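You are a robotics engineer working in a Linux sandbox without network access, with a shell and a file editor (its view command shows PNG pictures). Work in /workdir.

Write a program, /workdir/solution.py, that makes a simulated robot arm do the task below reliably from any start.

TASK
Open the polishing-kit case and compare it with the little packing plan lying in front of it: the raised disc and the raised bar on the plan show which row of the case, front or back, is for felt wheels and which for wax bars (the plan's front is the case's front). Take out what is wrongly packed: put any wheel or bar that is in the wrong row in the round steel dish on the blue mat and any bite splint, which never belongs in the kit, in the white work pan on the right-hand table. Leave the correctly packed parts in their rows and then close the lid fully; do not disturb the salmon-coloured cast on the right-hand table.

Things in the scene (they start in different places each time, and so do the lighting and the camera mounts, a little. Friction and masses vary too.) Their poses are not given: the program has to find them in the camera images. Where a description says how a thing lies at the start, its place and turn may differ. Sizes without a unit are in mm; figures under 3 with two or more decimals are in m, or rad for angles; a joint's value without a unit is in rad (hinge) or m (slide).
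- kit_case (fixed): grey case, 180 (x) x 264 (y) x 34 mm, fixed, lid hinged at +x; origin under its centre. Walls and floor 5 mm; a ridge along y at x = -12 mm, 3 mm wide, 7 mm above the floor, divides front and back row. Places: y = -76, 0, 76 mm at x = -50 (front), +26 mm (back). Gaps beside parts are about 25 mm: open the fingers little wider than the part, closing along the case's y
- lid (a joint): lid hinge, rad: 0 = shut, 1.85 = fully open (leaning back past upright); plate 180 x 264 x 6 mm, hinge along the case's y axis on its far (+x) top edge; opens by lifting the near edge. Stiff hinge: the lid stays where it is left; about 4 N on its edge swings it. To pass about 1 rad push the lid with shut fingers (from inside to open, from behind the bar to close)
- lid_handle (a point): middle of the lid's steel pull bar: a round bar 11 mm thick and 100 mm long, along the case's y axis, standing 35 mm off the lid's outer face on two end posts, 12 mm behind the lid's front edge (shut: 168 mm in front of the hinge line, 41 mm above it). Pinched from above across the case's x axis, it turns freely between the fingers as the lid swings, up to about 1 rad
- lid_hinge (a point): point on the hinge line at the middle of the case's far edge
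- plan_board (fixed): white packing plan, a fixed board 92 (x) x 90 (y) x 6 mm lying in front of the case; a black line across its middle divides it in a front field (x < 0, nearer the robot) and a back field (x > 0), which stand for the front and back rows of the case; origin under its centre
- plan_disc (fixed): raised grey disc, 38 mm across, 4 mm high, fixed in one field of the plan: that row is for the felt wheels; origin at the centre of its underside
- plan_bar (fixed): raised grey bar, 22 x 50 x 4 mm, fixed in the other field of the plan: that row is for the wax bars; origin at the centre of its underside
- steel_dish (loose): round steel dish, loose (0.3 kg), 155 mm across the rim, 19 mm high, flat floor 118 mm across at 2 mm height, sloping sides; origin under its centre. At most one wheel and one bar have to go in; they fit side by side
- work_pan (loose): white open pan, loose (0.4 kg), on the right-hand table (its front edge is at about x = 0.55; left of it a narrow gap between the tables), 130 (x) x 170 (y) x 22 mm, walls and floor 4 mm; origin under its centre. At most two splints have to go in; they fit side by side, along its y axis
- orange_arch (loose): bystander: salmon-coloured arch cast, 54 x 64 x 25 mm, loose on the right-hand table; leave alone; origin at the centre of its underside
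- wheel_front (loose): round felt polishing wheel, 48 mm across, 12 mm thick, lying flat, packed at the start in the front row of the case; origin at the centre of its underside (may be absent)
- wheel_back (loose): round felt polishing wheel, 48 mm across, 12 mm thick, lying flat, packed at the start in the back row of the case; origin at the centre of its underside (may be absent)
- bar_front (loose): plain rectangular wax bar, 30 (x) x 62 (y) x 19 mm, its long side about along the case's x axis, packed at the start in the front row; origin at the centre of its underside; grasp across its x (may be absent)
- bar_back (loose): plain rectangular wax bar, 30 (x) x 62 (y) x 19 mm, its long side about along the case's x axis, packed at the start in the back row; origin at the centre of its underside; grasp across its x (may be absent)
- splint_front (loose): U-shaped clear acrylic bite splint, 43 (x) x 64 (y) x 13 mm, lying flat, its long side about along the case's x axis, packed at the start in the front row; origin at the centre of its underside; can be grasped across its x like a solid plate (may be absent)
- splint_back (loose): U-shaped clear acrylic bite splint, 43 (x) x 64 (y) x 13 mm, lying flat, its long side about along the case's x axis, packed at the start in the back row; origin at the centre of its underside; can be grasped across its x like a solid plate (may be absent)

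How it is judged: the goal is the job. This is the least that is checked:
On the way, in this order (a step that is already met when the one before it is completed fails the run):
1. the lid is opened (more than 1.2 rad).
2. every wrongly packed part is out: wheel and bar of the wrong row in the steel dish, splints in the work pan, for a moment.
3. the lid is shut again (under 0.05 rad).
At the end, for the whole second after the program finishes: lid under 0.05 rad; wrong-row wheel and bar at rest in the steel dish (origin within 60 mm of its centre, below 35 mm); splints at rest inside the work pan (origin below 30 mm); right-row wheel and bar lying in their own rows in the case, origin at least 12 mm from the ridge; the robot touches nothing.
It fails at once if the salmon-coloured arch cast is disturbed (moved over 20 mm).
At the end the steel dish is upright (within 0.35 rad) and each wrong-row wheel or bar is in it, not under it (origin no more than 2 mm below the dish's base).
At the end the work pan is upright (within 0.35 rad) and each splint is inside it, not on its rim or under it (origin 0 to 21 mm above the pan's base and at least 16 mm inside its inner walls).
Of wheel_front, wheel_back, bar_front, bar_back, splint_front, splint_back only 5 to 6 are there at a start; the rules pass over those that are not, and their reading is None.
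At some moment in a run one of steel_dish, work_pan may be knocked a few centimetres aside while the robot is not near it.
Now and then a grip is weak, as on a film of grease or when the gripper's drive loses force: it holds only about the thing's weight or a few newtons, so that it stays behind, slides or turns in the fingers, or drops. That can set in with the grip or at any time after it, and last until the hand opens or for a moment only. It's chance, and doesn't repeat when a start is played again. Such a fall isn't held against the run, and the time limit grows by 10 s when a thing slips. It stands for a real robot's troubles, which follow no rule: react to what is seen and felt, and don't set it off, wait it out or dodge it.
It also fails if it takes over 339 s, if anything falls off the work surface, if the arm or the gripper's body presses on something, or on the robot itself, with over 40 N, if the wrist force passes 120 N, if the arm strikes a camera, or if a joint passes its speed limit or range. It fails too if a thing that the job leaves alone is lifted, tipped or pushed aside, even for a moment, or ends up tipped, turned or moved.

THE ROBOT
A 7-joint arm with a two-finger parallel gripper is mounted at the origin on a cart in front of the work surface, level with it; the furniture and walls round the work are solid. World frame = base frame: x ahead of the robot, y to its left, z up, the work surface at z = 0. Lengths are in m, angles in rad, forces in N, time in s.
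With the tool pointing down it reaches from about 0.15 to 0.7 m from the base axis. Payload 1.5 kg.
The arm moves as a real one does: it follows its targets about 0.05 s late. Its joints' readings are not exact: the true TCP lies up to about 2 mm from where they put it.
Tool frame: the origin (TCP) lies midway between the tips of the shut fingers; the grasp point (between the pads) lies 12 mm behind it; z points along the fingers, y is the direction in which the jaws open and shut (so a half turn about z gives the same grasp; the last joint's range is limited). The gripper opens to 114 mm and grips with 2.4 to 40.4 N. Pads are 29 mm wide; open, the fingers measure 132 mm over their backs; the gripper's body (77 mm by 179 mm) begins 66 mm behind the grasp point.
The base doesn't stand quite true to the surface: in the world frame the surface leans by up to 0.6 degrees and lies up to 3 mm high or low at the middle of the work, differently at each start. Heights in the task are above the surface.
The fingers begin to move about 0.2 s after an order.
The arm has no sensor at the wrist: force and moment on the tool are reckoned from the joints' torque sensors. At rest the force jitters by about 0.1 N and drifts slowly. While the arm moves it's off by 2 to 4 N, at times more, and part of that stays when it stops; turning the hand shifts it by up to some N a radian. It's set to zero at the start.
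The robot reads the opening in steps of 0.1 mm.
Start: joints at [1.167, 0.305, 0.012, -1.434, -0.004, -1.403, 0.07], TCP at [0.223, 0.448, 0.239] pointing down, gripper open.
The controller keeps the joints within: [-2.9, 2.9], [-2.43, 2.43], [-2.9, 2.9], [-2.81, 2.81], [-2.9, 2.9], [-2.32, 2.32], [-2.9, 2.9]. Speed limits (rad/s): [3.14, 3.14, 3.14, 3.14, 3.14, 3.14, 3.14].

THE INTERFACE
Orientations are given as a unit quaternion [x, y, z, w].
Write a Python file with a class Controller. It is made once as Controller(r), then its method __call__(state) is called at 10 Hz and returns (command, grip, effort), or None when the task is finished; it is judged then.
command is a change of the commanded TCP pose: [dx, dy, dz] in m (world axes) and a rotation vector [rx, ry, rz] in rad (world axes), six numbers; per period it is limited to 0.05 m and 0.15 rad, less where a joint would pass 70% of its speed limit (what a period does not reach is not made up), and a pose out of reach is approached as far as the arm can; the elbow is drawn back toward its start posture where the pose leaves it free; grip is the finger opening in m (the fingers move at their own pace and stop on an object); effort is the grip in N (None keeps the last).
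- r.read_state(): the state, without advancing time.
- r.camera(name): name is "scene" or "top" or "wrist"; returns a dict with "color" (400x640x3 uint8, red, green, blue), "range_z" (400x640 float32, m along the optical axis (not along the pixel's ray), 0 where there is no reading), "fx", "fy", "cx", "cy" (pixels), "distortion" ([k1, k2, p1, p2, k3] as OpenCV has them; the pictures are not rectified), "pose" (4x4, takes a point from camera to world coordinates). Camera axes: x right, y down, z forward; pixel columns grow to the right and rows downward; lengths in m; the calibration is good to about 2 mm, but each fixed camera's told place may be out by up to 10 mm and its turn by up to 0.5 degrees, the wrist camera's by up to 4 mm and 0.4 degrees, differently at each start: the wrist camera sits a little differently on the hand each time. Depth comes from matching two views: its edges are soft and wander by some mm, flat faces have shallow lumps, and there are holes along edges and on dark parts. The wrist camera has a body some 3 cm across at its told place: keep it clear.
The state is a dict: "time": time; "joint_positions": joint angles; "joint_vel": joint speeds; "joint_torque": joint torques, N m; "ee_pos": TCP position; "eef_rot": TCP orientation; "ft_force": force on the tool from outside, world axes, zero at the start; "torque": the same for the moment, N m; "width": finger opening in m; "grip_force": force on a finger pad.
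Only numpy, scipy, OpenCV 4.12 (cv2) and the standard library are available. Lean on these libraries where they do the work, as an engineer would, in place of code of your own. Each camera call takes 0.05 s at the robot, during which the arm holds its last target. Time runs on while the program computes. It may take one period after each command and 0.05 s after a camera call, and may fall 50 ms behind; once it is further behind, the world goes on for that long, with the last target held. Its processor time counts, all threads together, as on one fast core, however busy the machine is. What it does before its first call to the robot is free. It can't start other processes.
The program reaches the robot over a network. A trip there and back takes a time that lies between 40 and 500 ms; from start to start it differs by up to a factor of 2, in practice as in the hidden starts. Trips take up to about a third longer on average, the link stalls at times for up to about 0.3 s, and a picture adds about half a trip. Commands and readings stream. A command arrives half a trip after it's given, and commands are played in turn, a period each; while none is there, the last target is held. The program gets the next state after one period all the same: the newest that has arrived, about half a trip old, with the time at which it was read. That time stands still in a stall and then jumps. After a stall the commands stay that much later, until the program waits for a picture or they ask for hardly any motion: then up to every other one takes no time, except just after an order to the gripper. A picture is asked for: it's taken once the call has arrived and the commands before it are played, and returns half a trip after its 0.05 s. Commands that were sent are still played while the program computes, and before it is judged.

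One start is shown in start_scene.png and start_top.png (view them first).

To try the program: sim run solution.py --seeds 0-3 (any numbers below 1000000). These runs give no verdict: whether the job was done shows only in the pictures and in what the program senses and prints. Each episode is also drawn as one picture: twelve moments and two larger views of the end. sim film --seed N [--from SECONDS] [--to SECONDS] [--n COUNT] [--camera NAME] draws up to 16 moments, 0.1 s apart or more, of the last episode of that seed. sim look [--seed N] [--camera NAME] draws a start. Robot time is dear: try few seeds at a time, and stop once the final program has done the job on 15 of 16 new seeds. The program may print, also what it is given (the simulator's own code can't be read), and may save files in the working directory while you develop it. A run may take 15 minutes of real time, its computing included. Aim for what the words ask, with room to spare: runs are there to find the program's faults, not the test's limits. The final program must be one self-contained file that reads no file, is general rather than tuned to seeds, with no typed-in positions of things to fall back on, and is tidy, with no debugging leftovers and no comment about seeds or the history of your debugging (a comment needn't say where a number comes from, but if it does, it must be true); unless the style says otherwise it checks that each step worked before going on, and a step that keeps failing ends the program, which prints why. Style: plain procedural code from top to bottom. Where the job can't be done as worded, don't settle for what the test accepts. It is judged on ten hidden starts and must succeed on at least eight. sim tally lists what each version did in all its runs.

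View /workdir/start_scene.png

View /workdir/start_top.png

```bash
cd /workdir; ls -la; sim --help; sim run --help; sim look --help; sim film --help; nproc; python3 -c "import matplotlib"
```

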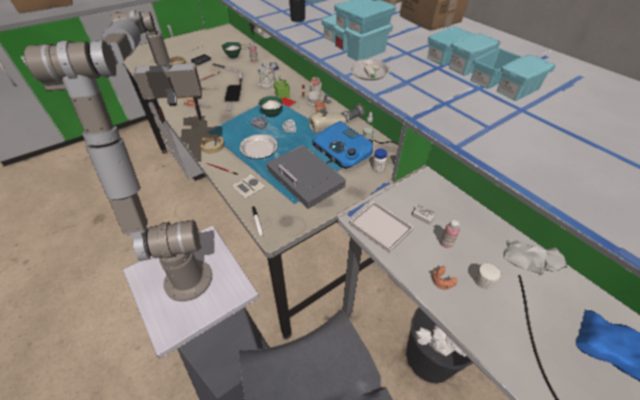

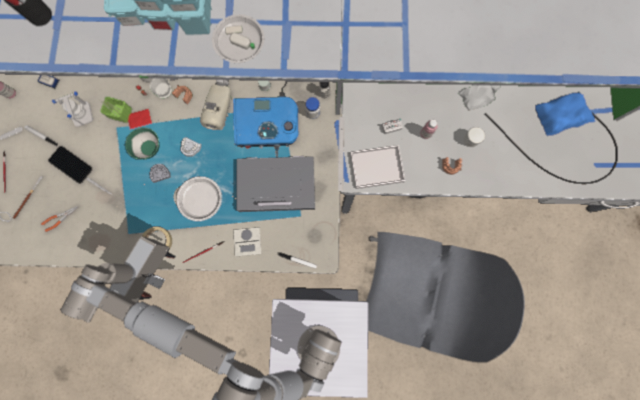

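```text
total 632
drwxr-xr-x  3 agent agent   4096 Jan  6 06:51 .
drwxr-xr-x 23 root  root    4096 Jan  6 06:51 ..
drwxr-xr-x  2 agent agent   4096 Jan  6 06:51 pics
-rw-r--r--  1 agent agent 329008 Jan  1  1970 start_scene.png
-rw-r--r--  1 agent agent 302847 Jan  1  1970 start_top.png
usage: sim [-h] {run,look,film,tally} ...

positional arguments:
  {run,look,film,tally}

options:
  -h, --help            show this help message and exit
usage: sim run [-h] [--seeds SEEDS] [--film] program

positional arguments:
  program

options:
  -h, --help     show this help message and exit
  --seeds SEEDS
  --film
usage: sim look [-h] [--seed SEED] [--camera CAMERA]

options:
  -h, --help       show this help message and exit
  --seed SEED
  --camera CAMERA
usage: sim film [-h] [--seed SEED] [--from START] [--to STOP] [--n N]
                [--camera CAMERA]

options:
  -h, --help       show this help message and exit
  --seed SEED
  --from START
  --to STOP
  --n N
  --camera CAMERA
4
Traceback (most recent call last):
  File "<string>", line 1, in <module>
    import matplotlib
ModuleNotFoundError: No module named 'matplotlib'
```

```bash
cd /workdir; ls pics; mkdir -p dev; cat > dev/dump.py <<'E'
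import numpy as np, pickle, time
class Controller:
    def __init__(s, r):
        s.r=r
        st=r.read_state(); print(st)
        d={n:r.camera(n) for n in ("scene","top","wrist")}
        d['state']=st
        for n in ("scene","top","wrist"):
            print(n,{k:v for k,v in d[n].items() if k not in('color','range_z')})
        print(r.read_state()['time'])
        pickle.dump(d,open('/workdir/dev/d_%d.pkl'%int(time.time()*1000%1e9),'wb'))
    def __call__(s,st): return None
E
time sim run dev/dump.py --seeds 0-5; ls dev pics; python3 -c "import cv2,scipy,numpy;print(cv2.__version__,scipy.__version__,numpy.__version__)"
```

```text
seed 0: ran (2.18 s)
  peaks (forces smoothed over 0.04 s; joint_speed as a share of its limit): {'wrist_N': 0.1, 'joint_speed': 0.0}
  printed:
    {'time': 0.0, 'joint_positions': array([ 1.16882077e+00,  3.04905903e-01,  1.45374437e-02, -1.43876670e+00,
            1.28098960e-03, -1.40190629e+00,  6.88583696e-02]), 'joint_vel': array([-0.00169298, -0.00073998, -0.00122225,  0.00064341,  0.00184206,
            0.0054381 , -0.0007654 ]), 'joint_torque': array([ -0.06666697, -20.09564079,  -0.64876798,   8.28006238,
            -0.45245527,  -0.2545791 ,   0.02494957]), 'ee_pos': array([0.21874787, 0.44788051, 0.2364676 ]), 'eef_rot': array([ 0.84894021,  0.52847772, -0.00325112, -0.00112142]), 'ft_force': array([0., 0., 0.]), 'torque': array([-0.00402182, -0.00260146, -0.00604945]), 'grip_force': 0.0, 'width': 0.11424}
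    scene {'fx': 352.7164084390156, 'fy': 352.7164084390156, 'cx': 316.3874898034244, 'cy': 201.57850302273806, 'distortion': array([0.02696405, 0.        , 0.        , 0.        , 0.        ]), 'pose': array([[ 0.80812408, -0.44212828,  0.38917611, -0.00186378],
           [-0.58823865, -0.57194968,  0.57170696, -0.69707178],
           [-0.03017867, -0.6909386 , -0.72228325,  0.93259483],
           [ 0.        ,  0.        ,  0.        ,  1.        ]])}
    top {'fx': 407.8752675488326, 'fy': 407.8752675488326, 'cx': 321.77796141439774, 'cy': 204.49672056697415, 'distortion': array([0.01154256, 0.        , 0.        , 0.        , 0.        ]), 'pose': array([[-2.47140516e-04, -9.84627022e-01,  1.74669880e-01,
             2.58043780e-01],
           [-9.99993593e-01,  8.67099105e-04,  3.47301022e-03,
             2.42115129e-03],
           [-3.57107580e-03, -1.74667902e-01, -9.84620928e-01,
             1.37363330e+00],
           [ 0.00000000e+00,  0.00000000e+00,  0.00000000e+00,
             1.00000000e+00]])}
    wrist {'fx': 380.2039827447398, 'fy': 380.2039827447398, 'cx': 319.166973902036, 'cy': 201.76733214339717, 'distortion': array([-0.09281472,  0.        ,  0.        ,  0.        ,  0.        ]), 'pose': array([[ 0.89742073, -0.42326222, -0.12443927,  0.27569975],
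           [-0.44112821, -0.86502971, -0.2390178 ,  0.50461978],
           [-0.00647646,  0.2693932 , -0.96300849,  0.40138688],
           [ 0.        ,  0.        ,  0.        ,  1.        ]])}
    0.8
seed 1: ran (2.07 s)
  peaks (forces smoothed over 0.04 s; joint_speed as a share of its limit): {'wrist_N': 0.8, 'joint_speed': 0.01}
  printed:
    {'time': 0.0, 'joint_positions': array([ 1.16825914e+00,  3.09361622e-01,  1.44828701e-02, -1.43871634e+00,
            4.93604439e-04, -1.40277687e+00,  6.84253901e-02]), 'joint_vel': array([-0.00216543, -0.0035733 ,  0.00124013,  0.00572648, -0.00527406,
            0.00109498, -0.01256639]), 'joint_torque': array([ -0.22439079, -15.23049906,  -0.55071946,   8.34152242,
            -0.32566424,  -0.28456854,   0.02436729]), 'ee_pos': array([0.21921259, 0.44755159, 0.23429709]), 'eef_rot': array([ 8.48948294e-01,  5.28450089e-01, -5.17533497e-03,  7.17030142e-04]), 'ft_force': array([0., 0., 0.]), 'torque': array([ 0.00596966, -0.0136583 ,  0.00404095]), 'grip_force': 0.0, 'width': 0.11424}
    scene {'fx': 352.7164084390156, 'fy': 352.7164084390156, 'cx': 316.3874898034244, 'cy': 201.57850302273806, 'distortion': array([0.02696405, 0.        , 0.        , 0.        , 0.        ]), 'pose': array([[ 0.81258923, -0.42697783,  0.39672243,  0.02361405],
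           [-0.58276047, -0.58419676,  0.56489324, -0.67180575],
           [-0.00943293, -0.69022031, -0.7235378 ,  0.93649944],
           [ 0.        ,  0.        ,  0.        ,  1.        ]])}
    top {'fx': 407.8752675488326, 'fy': 407.8752675488326, 'cx': 321.77796141439774, 'cy': 204.49672056697415, 'distortion': array([0.01154256, 0.        , 0.        , 0.        , 0.        ]), 'pose': array([[-0.01894345, -0.98957282,  0.14278229,  0.26392853],
           [-0.99981876,  0.0184786 , -0.00458107,  0.00163265],
           [ 0.00189488, -0.14284319, -0.98974352,  1.36484598],
           [ 0.        ,  0.        ,  0.        ,  1.        ]])}
    wrist {'fx': 380.2039827447398, 'fy': 380.2039827447398, 'cx': 319.166973902036, 'cy': 201.76733214339717, 'distortion': array([-0.09281472,  0.        ,  0.        ,  0.        ,  0.        ]), 'pose': array([[ 0.89772314, -0.42210199, -0.12618663,  0.27591327],
           [-0.440519  , -0.86394111, -0.24402615,  0.50538274],
           [-0.00601389,  0.27465553, -0.96152388,  0.39870594],
           [ 0.        ,  0.        ,  0.        ,  1.        ]])}
    0.7
seed 2: ran (2.09 s)
  peaks (forces smoothed over 0.04 s; joint_speed as a share of its limit): {'wrist_N': 0.06, 'joint_speed': 0.0}
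  printed:
    {'time': 0.0, 'joint_positions': array([ 1.16842585e+00,  3.04906778e-01,  1.46348629e-02, -1.43878868e+00,
            1.25928806e-03, -1.39995500e+00,  6.90612784e-02]), 'joint_vel': array([ 1.11168353e-03, -5.46357847e-05,  8.60870989e-04, -1.61470056e-03,
           -1.85098340e-03, -3.65427635e-03, -2.73665528e-03]), 'joint_torque': array([-3.62439919e-02, -2.01336221e+01, -5.93245048e-01,  8.29344916e+00,
           -4.38085624e-01, -2.18347655e-02,  8.74903415e-04]), 'ee_pos': array([0.21912538, 0.44838534, 0.23645553]), 'eef_rot': array([ 0.84907526,  0.52826341, -0.00247161, -0.00168953]), 'ft_force': array([0., 0., 0.]), 'torque': array([ 0.00150344,  0.00784353, -0.00427188]), 'grip_force': 0.0, 'width': 0.11424}
    scene {'fx': 352.7164084390156, 'fy': 352.7164084390156, 'cx': 316.3874898034244, 'cy': 201.57850302273806, 'distortion': array([0.02696405, 0.        , 0.        , 0.        , 0.        ]), 'pose': array([[ 0.81782953, -0.41625098,  0.39735373, -0.00962031],
           [-0.5754577 , -0.58938179,  0.5669899 , -0.69543581],
           [-0.00181705, -0.69236134, -0.72154866,  0.93208501],
           [ 0.        ,  0.        ,  0.        ,  1.        ]])}
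    top {'fx': 407.8752675488326, 'fy': 407.8752675488326, 'cx': 321.77796141439774, 'cy': 204.49672056697415, 'distortion': array([0.01154256, 0.        , 0.        , 0.        , 0.        ]), 'pose': array([[-0.02965307, -0.98428566,  0.17407592,  0.23995758],
           [-0.99943432,  0.03196057,  0.0104669 , -0.01823739],
           [-0.01586598, -0.17366707, -0.98467661,  1.39547457],
           [ 0.        ,  0.        ,  0.        ,  1.        ]])}
    wrist {'fx': 380.2039827447398, 'fy': 380.2039827447398, 'cx': 319.166973902036, 'cy': 201.76733214339717, 'distortion': array([-0.09281472,  0.        ,  0.        ,  0.        ,  0.        ]), 'pose': array([[ 0.89719139, -0.42391264, -0.12387771,  0.27599847],
           [-0.44159248, -0.86527635, -0.23726131,  0.50478967],
           [-0.00661039,  0.26757227, -0.96351512,  0.4015116 ],
           [ 0.        ,  0.        ,  0.        ,  1.        ]])}
    0.725
seed 3: ran (2.2 s)
  peaks (forces smoothed over 0.04 s; joint_speed as a share of its limit): {'wrist_N': 0.52, 'joint_speed': 0.01}
  printed:
    {'time': 0.0, 'joint_positions': array([ 1.16589964e+00,  3.04893050e-01,  1.44902166e-02, -1.43876202e+00,
            1.40638517e-03, -1.39997533e+00,  6.95020588e-02]), 'joint_vel': array([-0.00748454,  0.00019032, -0.00022482, -0.00118096,  0.003166  ,
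           -0.00229071, -0.00359254]), 'joint_torque': array([ 9.24485372e-02, -2.00712625e+01, -5.45702956e-01,  8.26046813e+00,
           -4.36091040e-01, -7.63829536e-03,  2.50274667e-02]), 'ee_pos': array([0.2202728 , 0.44781309, 0.236471  ]), 'eef_rot': array([ 0.84990087,  0.52693385, -0.00249149, -0.00173905]), 'ft_force': array([0., 0., 0.]), 'torque': array([-0.00397307, -0.00552328, -0.00844606]), 'grip_force': 0.0, 'width': 0.11424}
    scene {'fx': 352.7164084390156, 'fy': 352.7164084390156, 'cx': 316.3874898034244, 'cy': 201.57850302273806, 'distortion': array([0.02696405, 0.        , 0.        , 0.        , 0.        ]), 'pose': array([[ 0.83742588, -0.37588058,  0.39677661, -0.00642962],
           [-0.54586808, -0.61148237,  0.57281529, -0.67906879],
           [ 0.02731176, -0.69627803, -0.71725237,  0.93380489],
           [ 0.        ,  0.        ,  0.        ,  1.        ]])}
    top {'fx': 407.8752675488326, 'fy': 407.8752675488326, 'cx': 321.77796141439774, 'cy': 204.49672056697415, 'distortion': array([0.01154256, 0.        , 0.        , 0.        , 0.        ]), 'pose': array([[-0.01216312, -0.98575165,  0.16776692,  0.24341687],
           [-0.99991111,  0.01290707,  0.00334467, -0.01272573],
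           [-0.00546239, -0.16771133, -0.98582102,  1.38598901],
           [ 0.        ,  0.        ,  0.        ,  1.        ]])}
    wrist {'fx': 380.2039827447398, 'fy': 380.2039827447398, 'cx': 319.166973902036, 'cy': 201.76733214339717, 'distortion': array([-0.09281472,  0.        ,  0.        ,  0.        ,  0.        ]), 'pose': array([[ 0.89519513, -0.42781696, -0.12489325,  0.27802271],
           [-0.44562605, -0.86336064, -0.23669775,  0.50365834],
           [-0.0065646 ,  0.26754636, -0.96352263,  0.40152591],
           [ 0.        ,  0.        ,  0.        ,  1.        ]])}
    0.8167
seed 4: ran (2.06 s)
  peaks (forces smoothed over 0.04 s; joint_speed as a share of its limit): {'wrist_N': 0.26, 'joint_speed': 0.01}
  printed:
    {'time': 0.0, 'joint_positions': array([ 1.16883827e+00,  3.04917564e-01,  1.45483862e-02, -1.43874059e+00,
            1.09280797e-03, -1.40284066e+00,  6.79225586e-02]), 'joint_vel': array([ 1.03930913e-02, -8.88160083e-04, -8.28929296e-04, -3.05901038e-05,
           -3.71054334e-03, -2.83811440e-03,  1.10141233e-03]), 'joint_torque': array([-9.83998304e-02, -1.99377701e+01, -5.59937679e-01,  8.29858858e+00,
           -4.20505625e-01, -2.47231784e-01, -8.96887678e-03]), 'ee_pos': array([0.21868201, 0.4475992 , 0.23647847]), 'eef_rot': array([ 8.48675682e-01,  5.28900965e-01, -3.57024484e-03, -7.79950320e-04]), 'ft_force': array([0., 0., 0.]), 'torque': array([ 0.01568785, -0.01126767,  0.01684695]), 'grip_force': 0.0, 'width': 0.11424}
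    scene {'fx': 352.7164084390156, 'fy': 352.7164084390156, 'cx': 316.3874898034244, 'cy': 201.57850302273806, 'distortion': array([0.02696405, 0.        , 0.        , 0.        , 0.        ]), 'pose': array([[ 0.81446259, -0.43402728,  0.38505974,  0.01459671],
           [-0.58020889, -0.60594448,  0.54423243, -0.66507414],
           [-0.0028869 , -0.66667203, -0.7453456 ,  0.96459407],
           [ 0.        ,  0.        ,  0.        ,  1.        ]])}
    top {'fx': 407.8752675488326, 'fy': 407.8752675488326, 'cx': 321.77796141439774, 'cy': 204.49672056697415, 'distortion': array([0.01154256, 0.        , 0.        , 0.        , 0.        ]), 'pose': array([[-3.51415841e-02, -9.84668676e-01,  1.70858617e-01,
             2.63632173e-01],
           [-9.99370873e-01,  3.38046902e-02, -1.07284963e-02,
             9.10627723e-04],
           [ 4.78819168e-03, -1.71128141e-01, -9.85237145e-01,
             1.36227151e+00],
           [ 0.00000000e+00,  0.00000000e+00,  0.00000000e+00,
             1.00000000e+00]])}
    wrist {'fx': 380.2039827447398, 'fy': 380.2039827447398, 'cx': 319.166973902036, 'cy': 201.76733214339717, 'distortion': array([-0.09281472,  0.        ,  0.        ,  0.        ,  0.        ]), 'pose': array([[ 0.8978653 , -0.42230242, -0.12449327,  0.27555936],
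           [-0.4402256 , -0.86516289, -0.24019701,  0.50452962],
           [-0.00627118,  0.27046968, -0.96270807,  0.40131315],
           [ 0.        ,  0.        ,  0.        ,  1.        ]])}
    0.6917
seed 5: ran (2.02 s)
  peaks (forces smoothed over 0.04 s; joint_speed as a share of its limit): {'wrist_N': 0.09, 'joint_speed': 0.0}
  printed:
    {'time': 0.0, 'joint_positions': array([ 1.16840090e+00,  3.04904801e-01,  1.46168551e-02, -1.43878123e+00,
            1.30382912e-03, -1.39997247e+00,  6.92108734e-02]), 'joint_vel': array([ 0.00042991, -0.00168827,  0.00017561, -0.00069925,  0.00423107,
           -0.00533939,  0.0015662 ]), 'joint_torque': array([ -0.05202844, -20.15861039,  -0.57851537,   8.25237783,
            -0.45158217,  -0.02896072,   0.02965999]), 'ee_pos': array([0.21912959, 0.44837775, 0.23645826]), 'eef_rot': array([ 0.84912785,  0.52817877, -0.00248626, -0.0017026 ]), 'ft_force': array([0., 0., 0.]), 'torque': array([-0.0013258 ,  0.00354876,  0.00568869]), 'grip_force': 0.0, 'width': 0.11424}
    scene {'fx': 352.7164084390156, 'fy': 352.7164084390156, 'cx': 316.3874898034244, 'cy': 201.57850302273806, 'distortion': array([0.02696405, 0.        , 0.        , 0.        , 0.        ]), 'pose': array([[ 0.80064178, -0.43384969,  0.41321567,  0.00695596],
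           [-0.5989464 , -0.56188557,  0.57056797, -0.66967308],
           [-0.01536081, -0.70431459, -0.70972178,  0.92681956],
           [ 0.        ,  0.        ,  0.        ,  1.        ]])}
    top {'fx': 407.8752675488326, 'fy': 407.8752675488326, 'cx': 321.77796141439774, 'cy': 204.49672056697415, 'distortion': array([0.01154256, 0.        , 0.        , 0.        , 0.        ]), 'pose': array([[-0.02232838, -0.98290723,  0.18274248,  0.23157967],
           [-0.99971958,  0.02339348,  0.0036746 , -0.01396228],
           [-0.00788677, -0.18260919, -0.98315395,  1.38839394],
           [ 0.        ,  0.        ,  0.        ,  1.        ]])}
    wrist {'fx': 380.2039827447398, 'fy': 380.2039827447398, 'cx': 319.166973902036, 'cy': 201.76733214339717, 'distortion': array([-0.09281472,  0.        ,  0.        ,  0.        ,  0.        ]), 'pose': array([[ 0.89721249, -0.4238741 , -0.12385673,  0.27591262],
           [-0.44154956, -0.86530327, -0.23724299,  0.50483871],
           [-0.00661248,  0.26754626, -0.96352233,  0.40151888],
           [ 0.        ,  0.        ,  0.        ,  1.        ]])}
    0.65
6 run
dev:
d_218319349.pkl
d_218319424.pkl
d_218319482.pkl
d_218319831.pkl
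d_218330977.pkl
d_218332091.pkl
dump.py

pics:
4.12.0 1.16.1 2.3.5

real	0m30.125s
user	0m0.032s
sys	0m0.012s
```

```bash
cd /workdir/dev; cat > lib.py <<'E'
import numpy as np, cv2, pickle, glob
def cloud(c):
    h,w=c['range_z'].shape
    u,v=np.meshgrid(np.arange(w,dtype=np.float32),np.arange(h,dtype=np.float32))
    K=np.array([[c['fx'],0,c['cx']],[0,c['fy'],c['cy']],[0,0,1]])
    n=cv2.undistortPoints(np.stack([u,v],-1).reshape(-1,1,2),K,np.array(c['distortion'])).reshape(h,w,2)
    z=c['range_z']
    P=np.dstack([n*z[...,None],z])@c['pose'][:3,:3].T+c['pose'][:3,3]
    P[z<=0]=np.nan
    return P
def ortho(c,z,x0,x1,y0,y1,res,img=None):
    X,Y=np.meshgrid(np.arange(x1,x0,-res),np.arange(y1,y0,-res),indexing='ij')
    P=(np.dstack([X,Y,X*0+z])-c['pose'][:3,3])@c['pose'][:3,:3]
    a,b=P[...,0]/P[...,2],P[...,1]/P[...,2]; k=1+c['distortion'][0]*(a*a+b*b)
    return cv2.remap(c['color'] if img is None else img,(a*k*c['fx']+c['cx']).astype('f4'),(b*k*c['fy']+c['cy']).astype('f4'),cv2.INTER_LINEAR)
def hcol(z,lo=-.01,hi=.06):
    o=cv2.applyColorMap((np.clip(np.nan_to_num((z-lo)/(hi-lo)),0,1)*255).astype('u1'),cv2.COLORMAP_TURBO); o[np.isnan(z)]=0
    return o
E
python3 - <<'E'
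from lib import *
rows=[]
for f in sorted(glob.glob('d_*.pkl')):
    d=pickle.load(open(f,'rb')); c=d['top']; P=cloud(c)
    a=ortho(c,0.0,.2,.95,-.6,.7,.0016)[...,::-1]
    z=ortho(c,0.0,.2,.95,-.6,.7,.0016,P[...,2].astype('f4'))
    rows.append(np.hstack([a,hcol(z)]))
cv2.imwrite('a.png',np.vstack(rows[:3]));cv2.imwrite('b.png',np.vstack(rows[3:]))
cv2.imwrite('c.png',np.hstack([d['wrist']['color'][...,::-1],hcol(cloud(d['wrist'])[...,2])]))
E
```

View /workdir/dev/a.png

View /workdir/dev/b.png

View /workdir/dev/c.png

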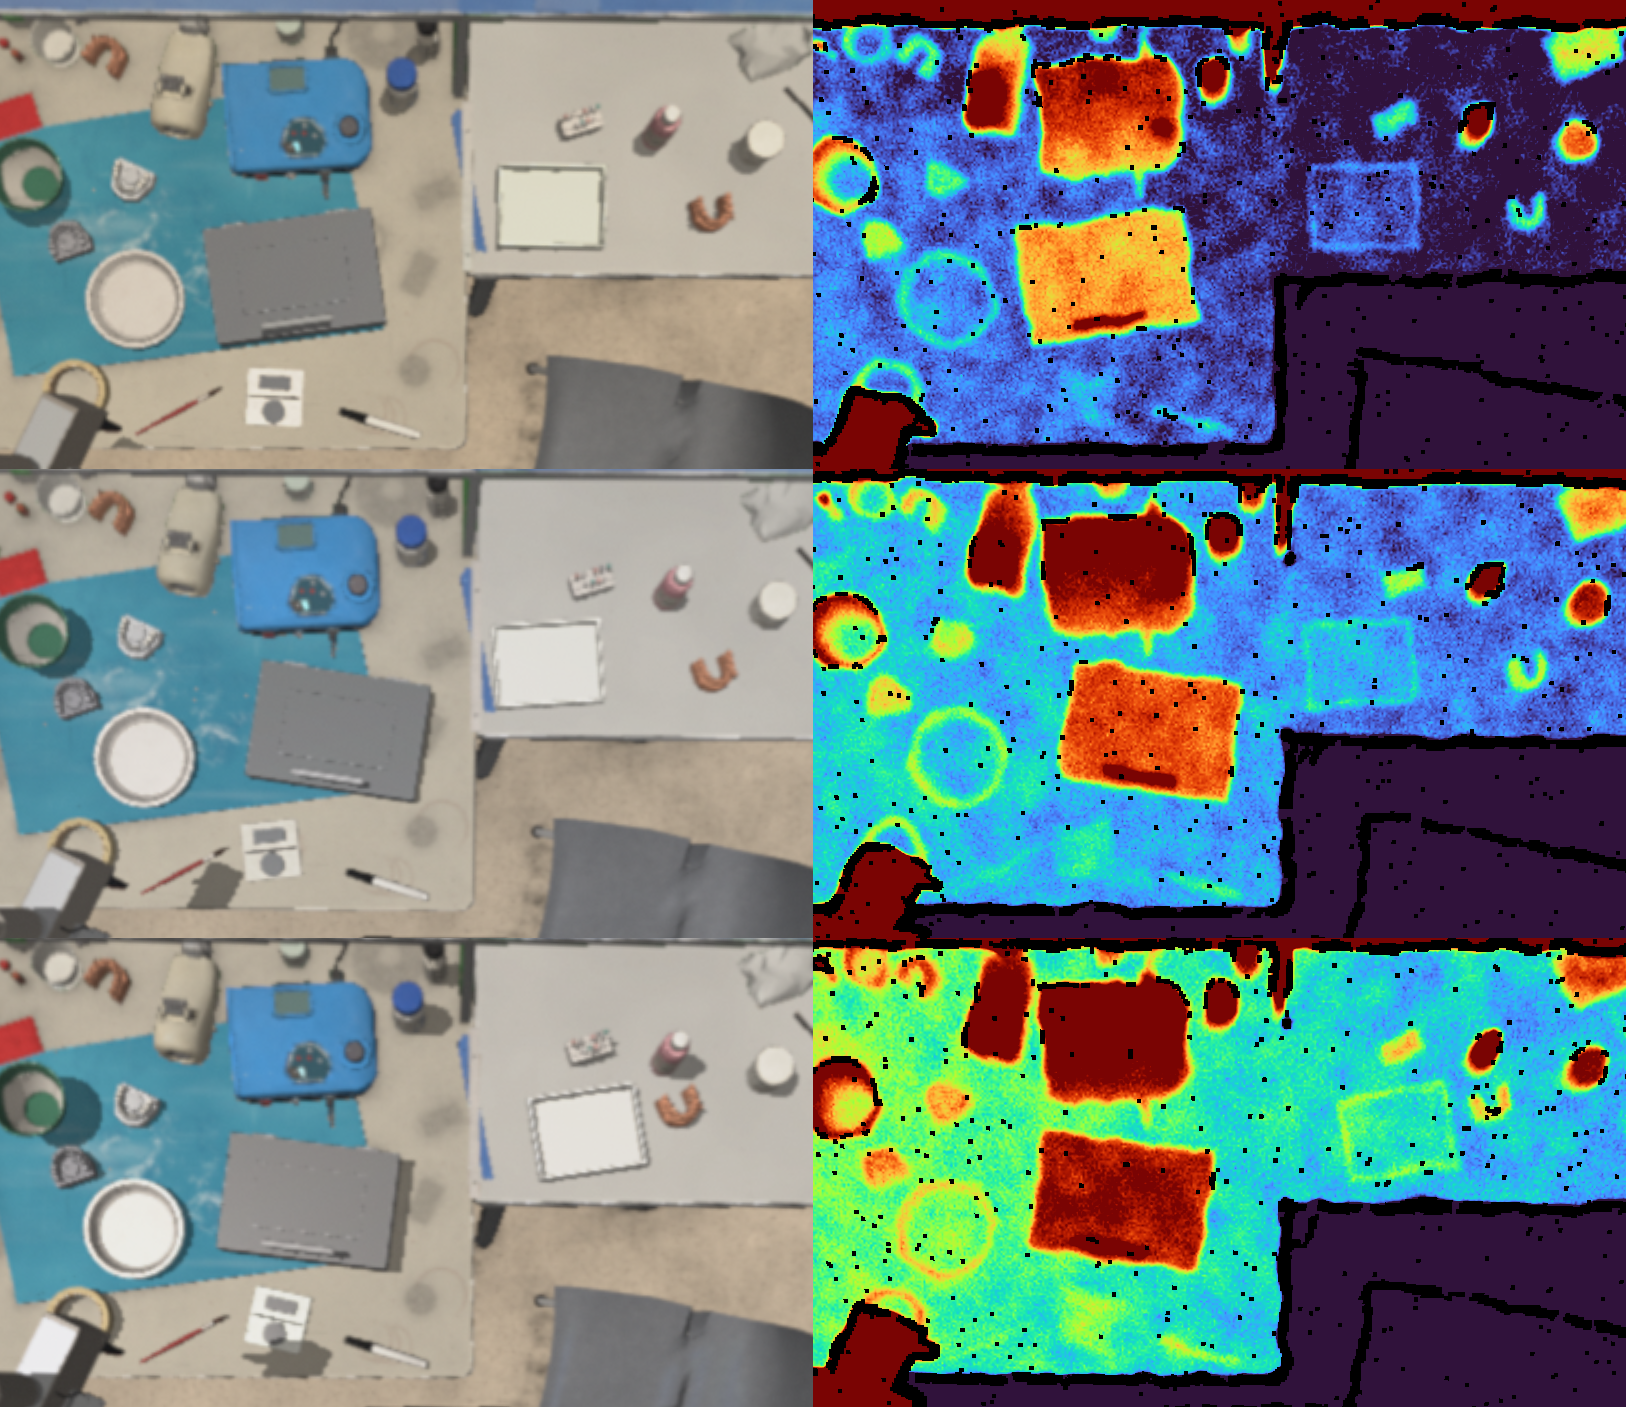

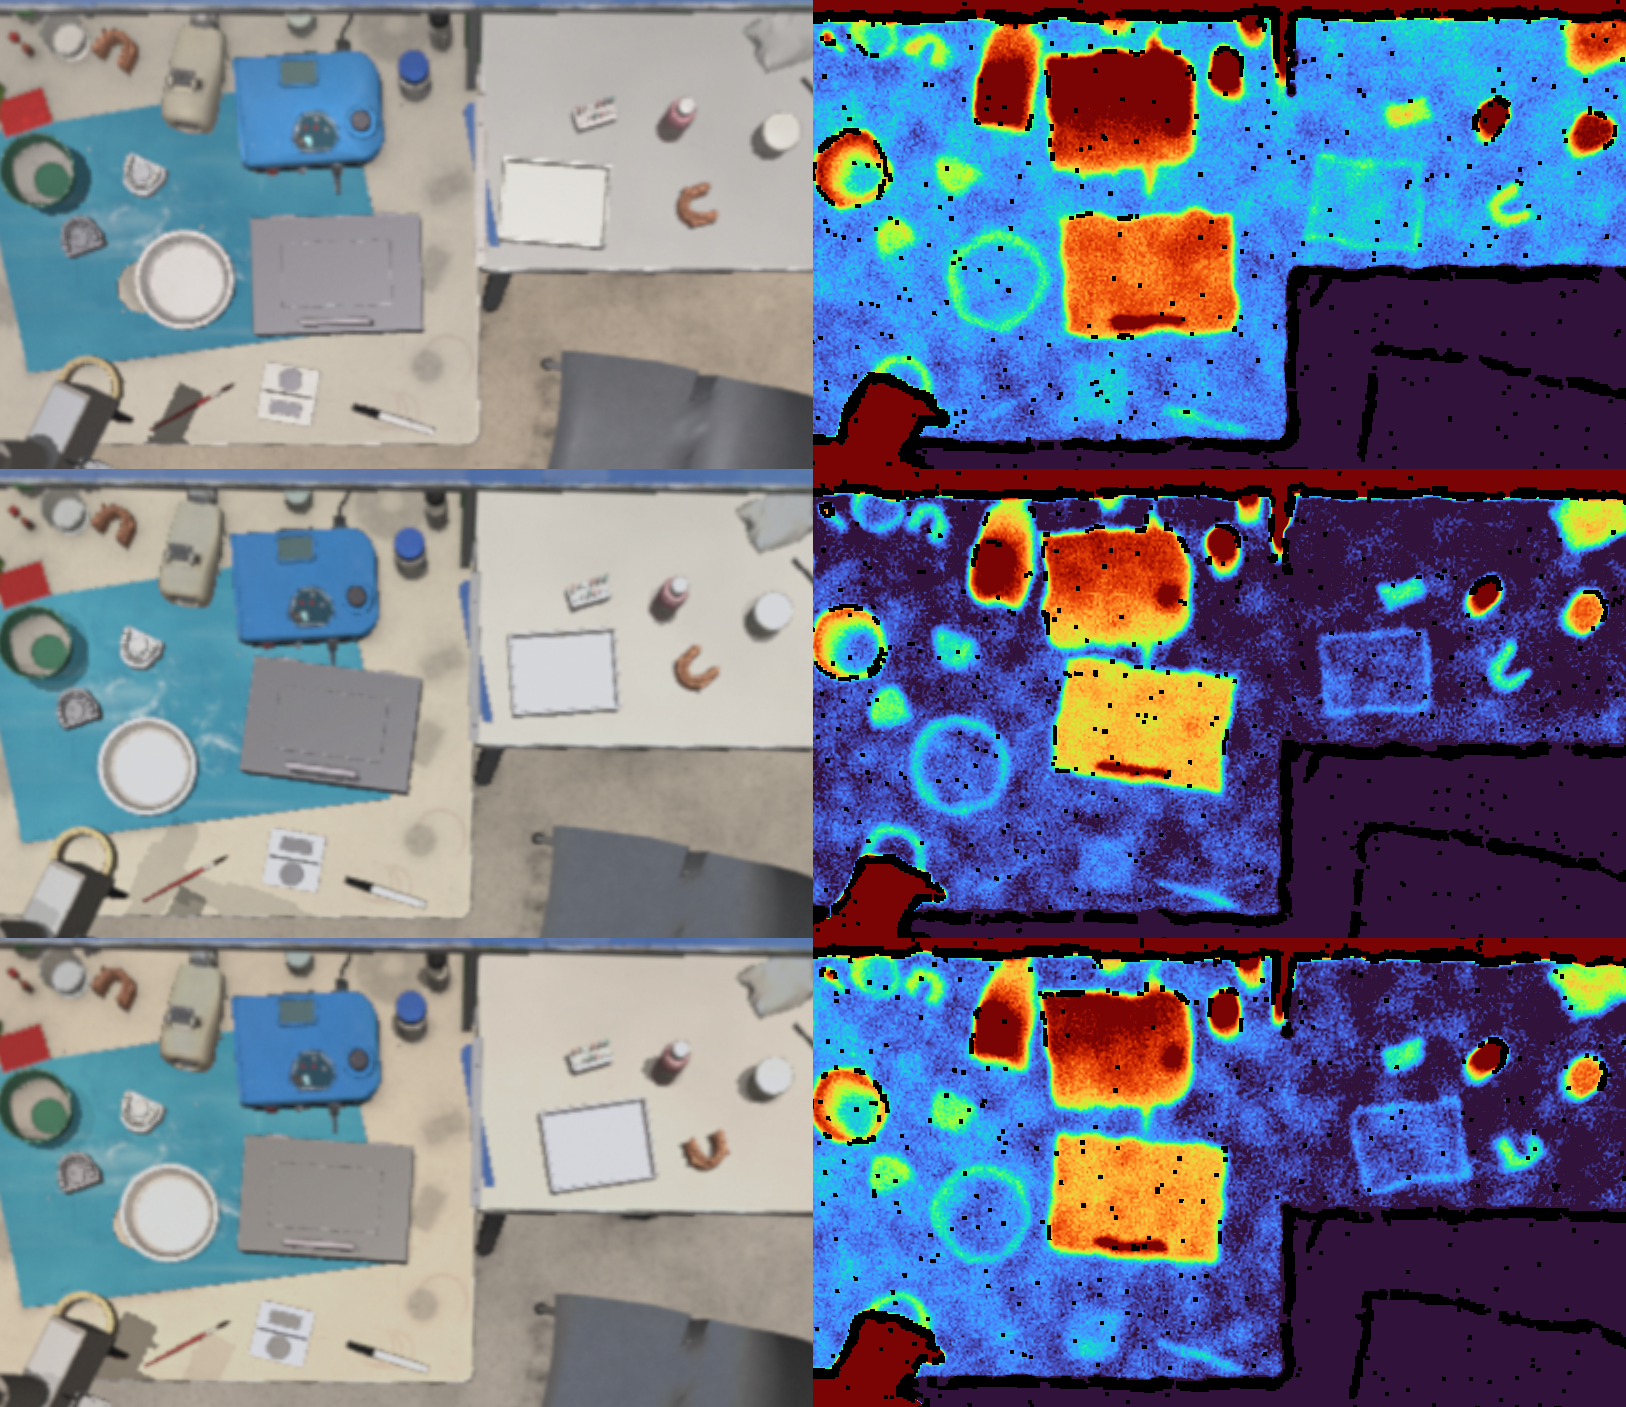

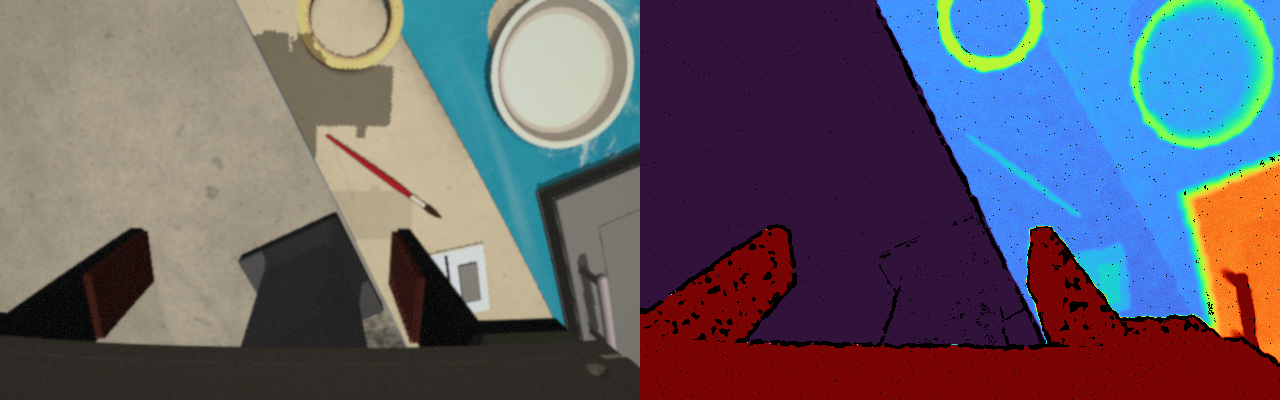

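```bash
cd /workdir/dev; python3 - <<'E'
from lib import *
from scipy.spatial.transform import Rotation as R
np.set_printoptions(precision=4,suppress=True)
ims=[]
for f in sorted(glob.glob('d_*.pkl')):
    d=pickle.load(open(f,'rb')); s=d['state']; c=d['wrist']
    T=np.eye(4);T[:3,:3]=R.from_quat(s['eef_rot']).as_matrix();T[:3,3]=s['ee_pos']
    X=np.linalg.inv(T)@c['pose']; print(X[:3,3],R.from_matrix(X[:3,:3]).as_rotvec())
    P=(cloud(c)-T[:3,3])@T[:3,:3]; p=P[(P[...,2]<.02)]
    im=np.zeros((400,900,3),'u1')
    for (a,b,o) in((1,2,300),(0,2,750)):
        u=(p[:,a]*3000+o).astype(int);v=(p[:,b]*3000+330).astype(int);k=(u>=0)&(u<900)&(v>=0)&(v<400)
        im[v[k],u[k]]=255
        cv2.line(im,(o,0),(o,400),(0,0,255))
    for y in(-.057,.057):cv2.line(im,(int(300+3000*y),0),(int(300+3000*y),400),(0,255,0))
    cv2.line(im,(0,330),(900,330),(0,0,255))
    ims.append(im)
cv2.imwrite('a.png',np.vstack([np.hstack(ims[i:i+2]) for i in(0,2,4)]))
P=np.vstack([cloud(d[n]).reshape(-1,3) for n in('top','scene')]);p=P[(P[:,1]>-.4)&(P[:,1]<.6)&(P[:,0]>.3)]
for x in np.arange(.6,1,.02):
    q=p[(p[:,0]>x)&(p[:,0]<x+.02)];print(round(x,2),np.percentile(q[:,2],[50,90,99,100]))
cv2.imwrite('b.png',cv2.resize(d['scene']['color'][...,::-1],None,fx=2,fy=2,interpolation=cv2.INTER_CUBIC))
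E
```

View /workdir/dev/a.png

View /workdir/dev/b.png

```text
[ 0.0753  0.0246 -0.1652] [-0.2096 -0.2121  1.5592]
[ 0.0753  0.0252 -0.1654] [-0.2099 -0.2116  1.56  ]
[ 0.0753  0.0252 -0.1654] [-0.2099 -0.2116  1.56  ]
[ 0.0753  0.026  -0.1654] [-0.2099 -0.2116  1.5614]
[ 0.0753  0.0251 -0.1654] [-0.21   -0.2117  1.56  ]
[ 0.0753  0.0251 -0.1654] [-0.2099 -0.2115  1.5598]
0.6 [-0.0015  0.0335  0.0426  0.0516]
0.62 [-0.0021  0.0094  0.0349  0.0551]
0.64 [-0.0017  0.0088  0.0376  0.055 ]
0.66 [-0.0002  0.0255  0.0421  0.0543]
0.68 [-0.0008  0.0426  0.0515  0.0559]
0.7 [-0.002   0.0479  0.0571  0.0779]
0.72 [0.0001 0.0601 0.0947 0.1045]
0.74 [0.0005 0.0601 0.0798 0.1004]
0.76 [-0.0006  0.0622  0.0783  0.0893]
0.78 [0.0219 0.2731 0.2792 0.2829]
0.8 [0.2624 0.2785 0.2824 0.2877]
0.82 [0.2718 0.279  0.2841 0.293 ]
0.84 [0.2721 0.2796 0.2893 0.294 ]
0.86 [0.2715 0.2798 0.2892 0.2998]
0.88 [0.2716 0.2813 0.2965 0.3037]
0.9 [0.272  0.2823 0.3817 0.451 ]
0.92 [0.2807 0.4282 0.4513 0.455 ]
0.94 [0.2795 0.426  0.4517 0.459 ]
0.96 [0.1033 0.2914 0.4412 0.4525]
0.98 [0.2725 0.305  0.4469 0.4506]
```

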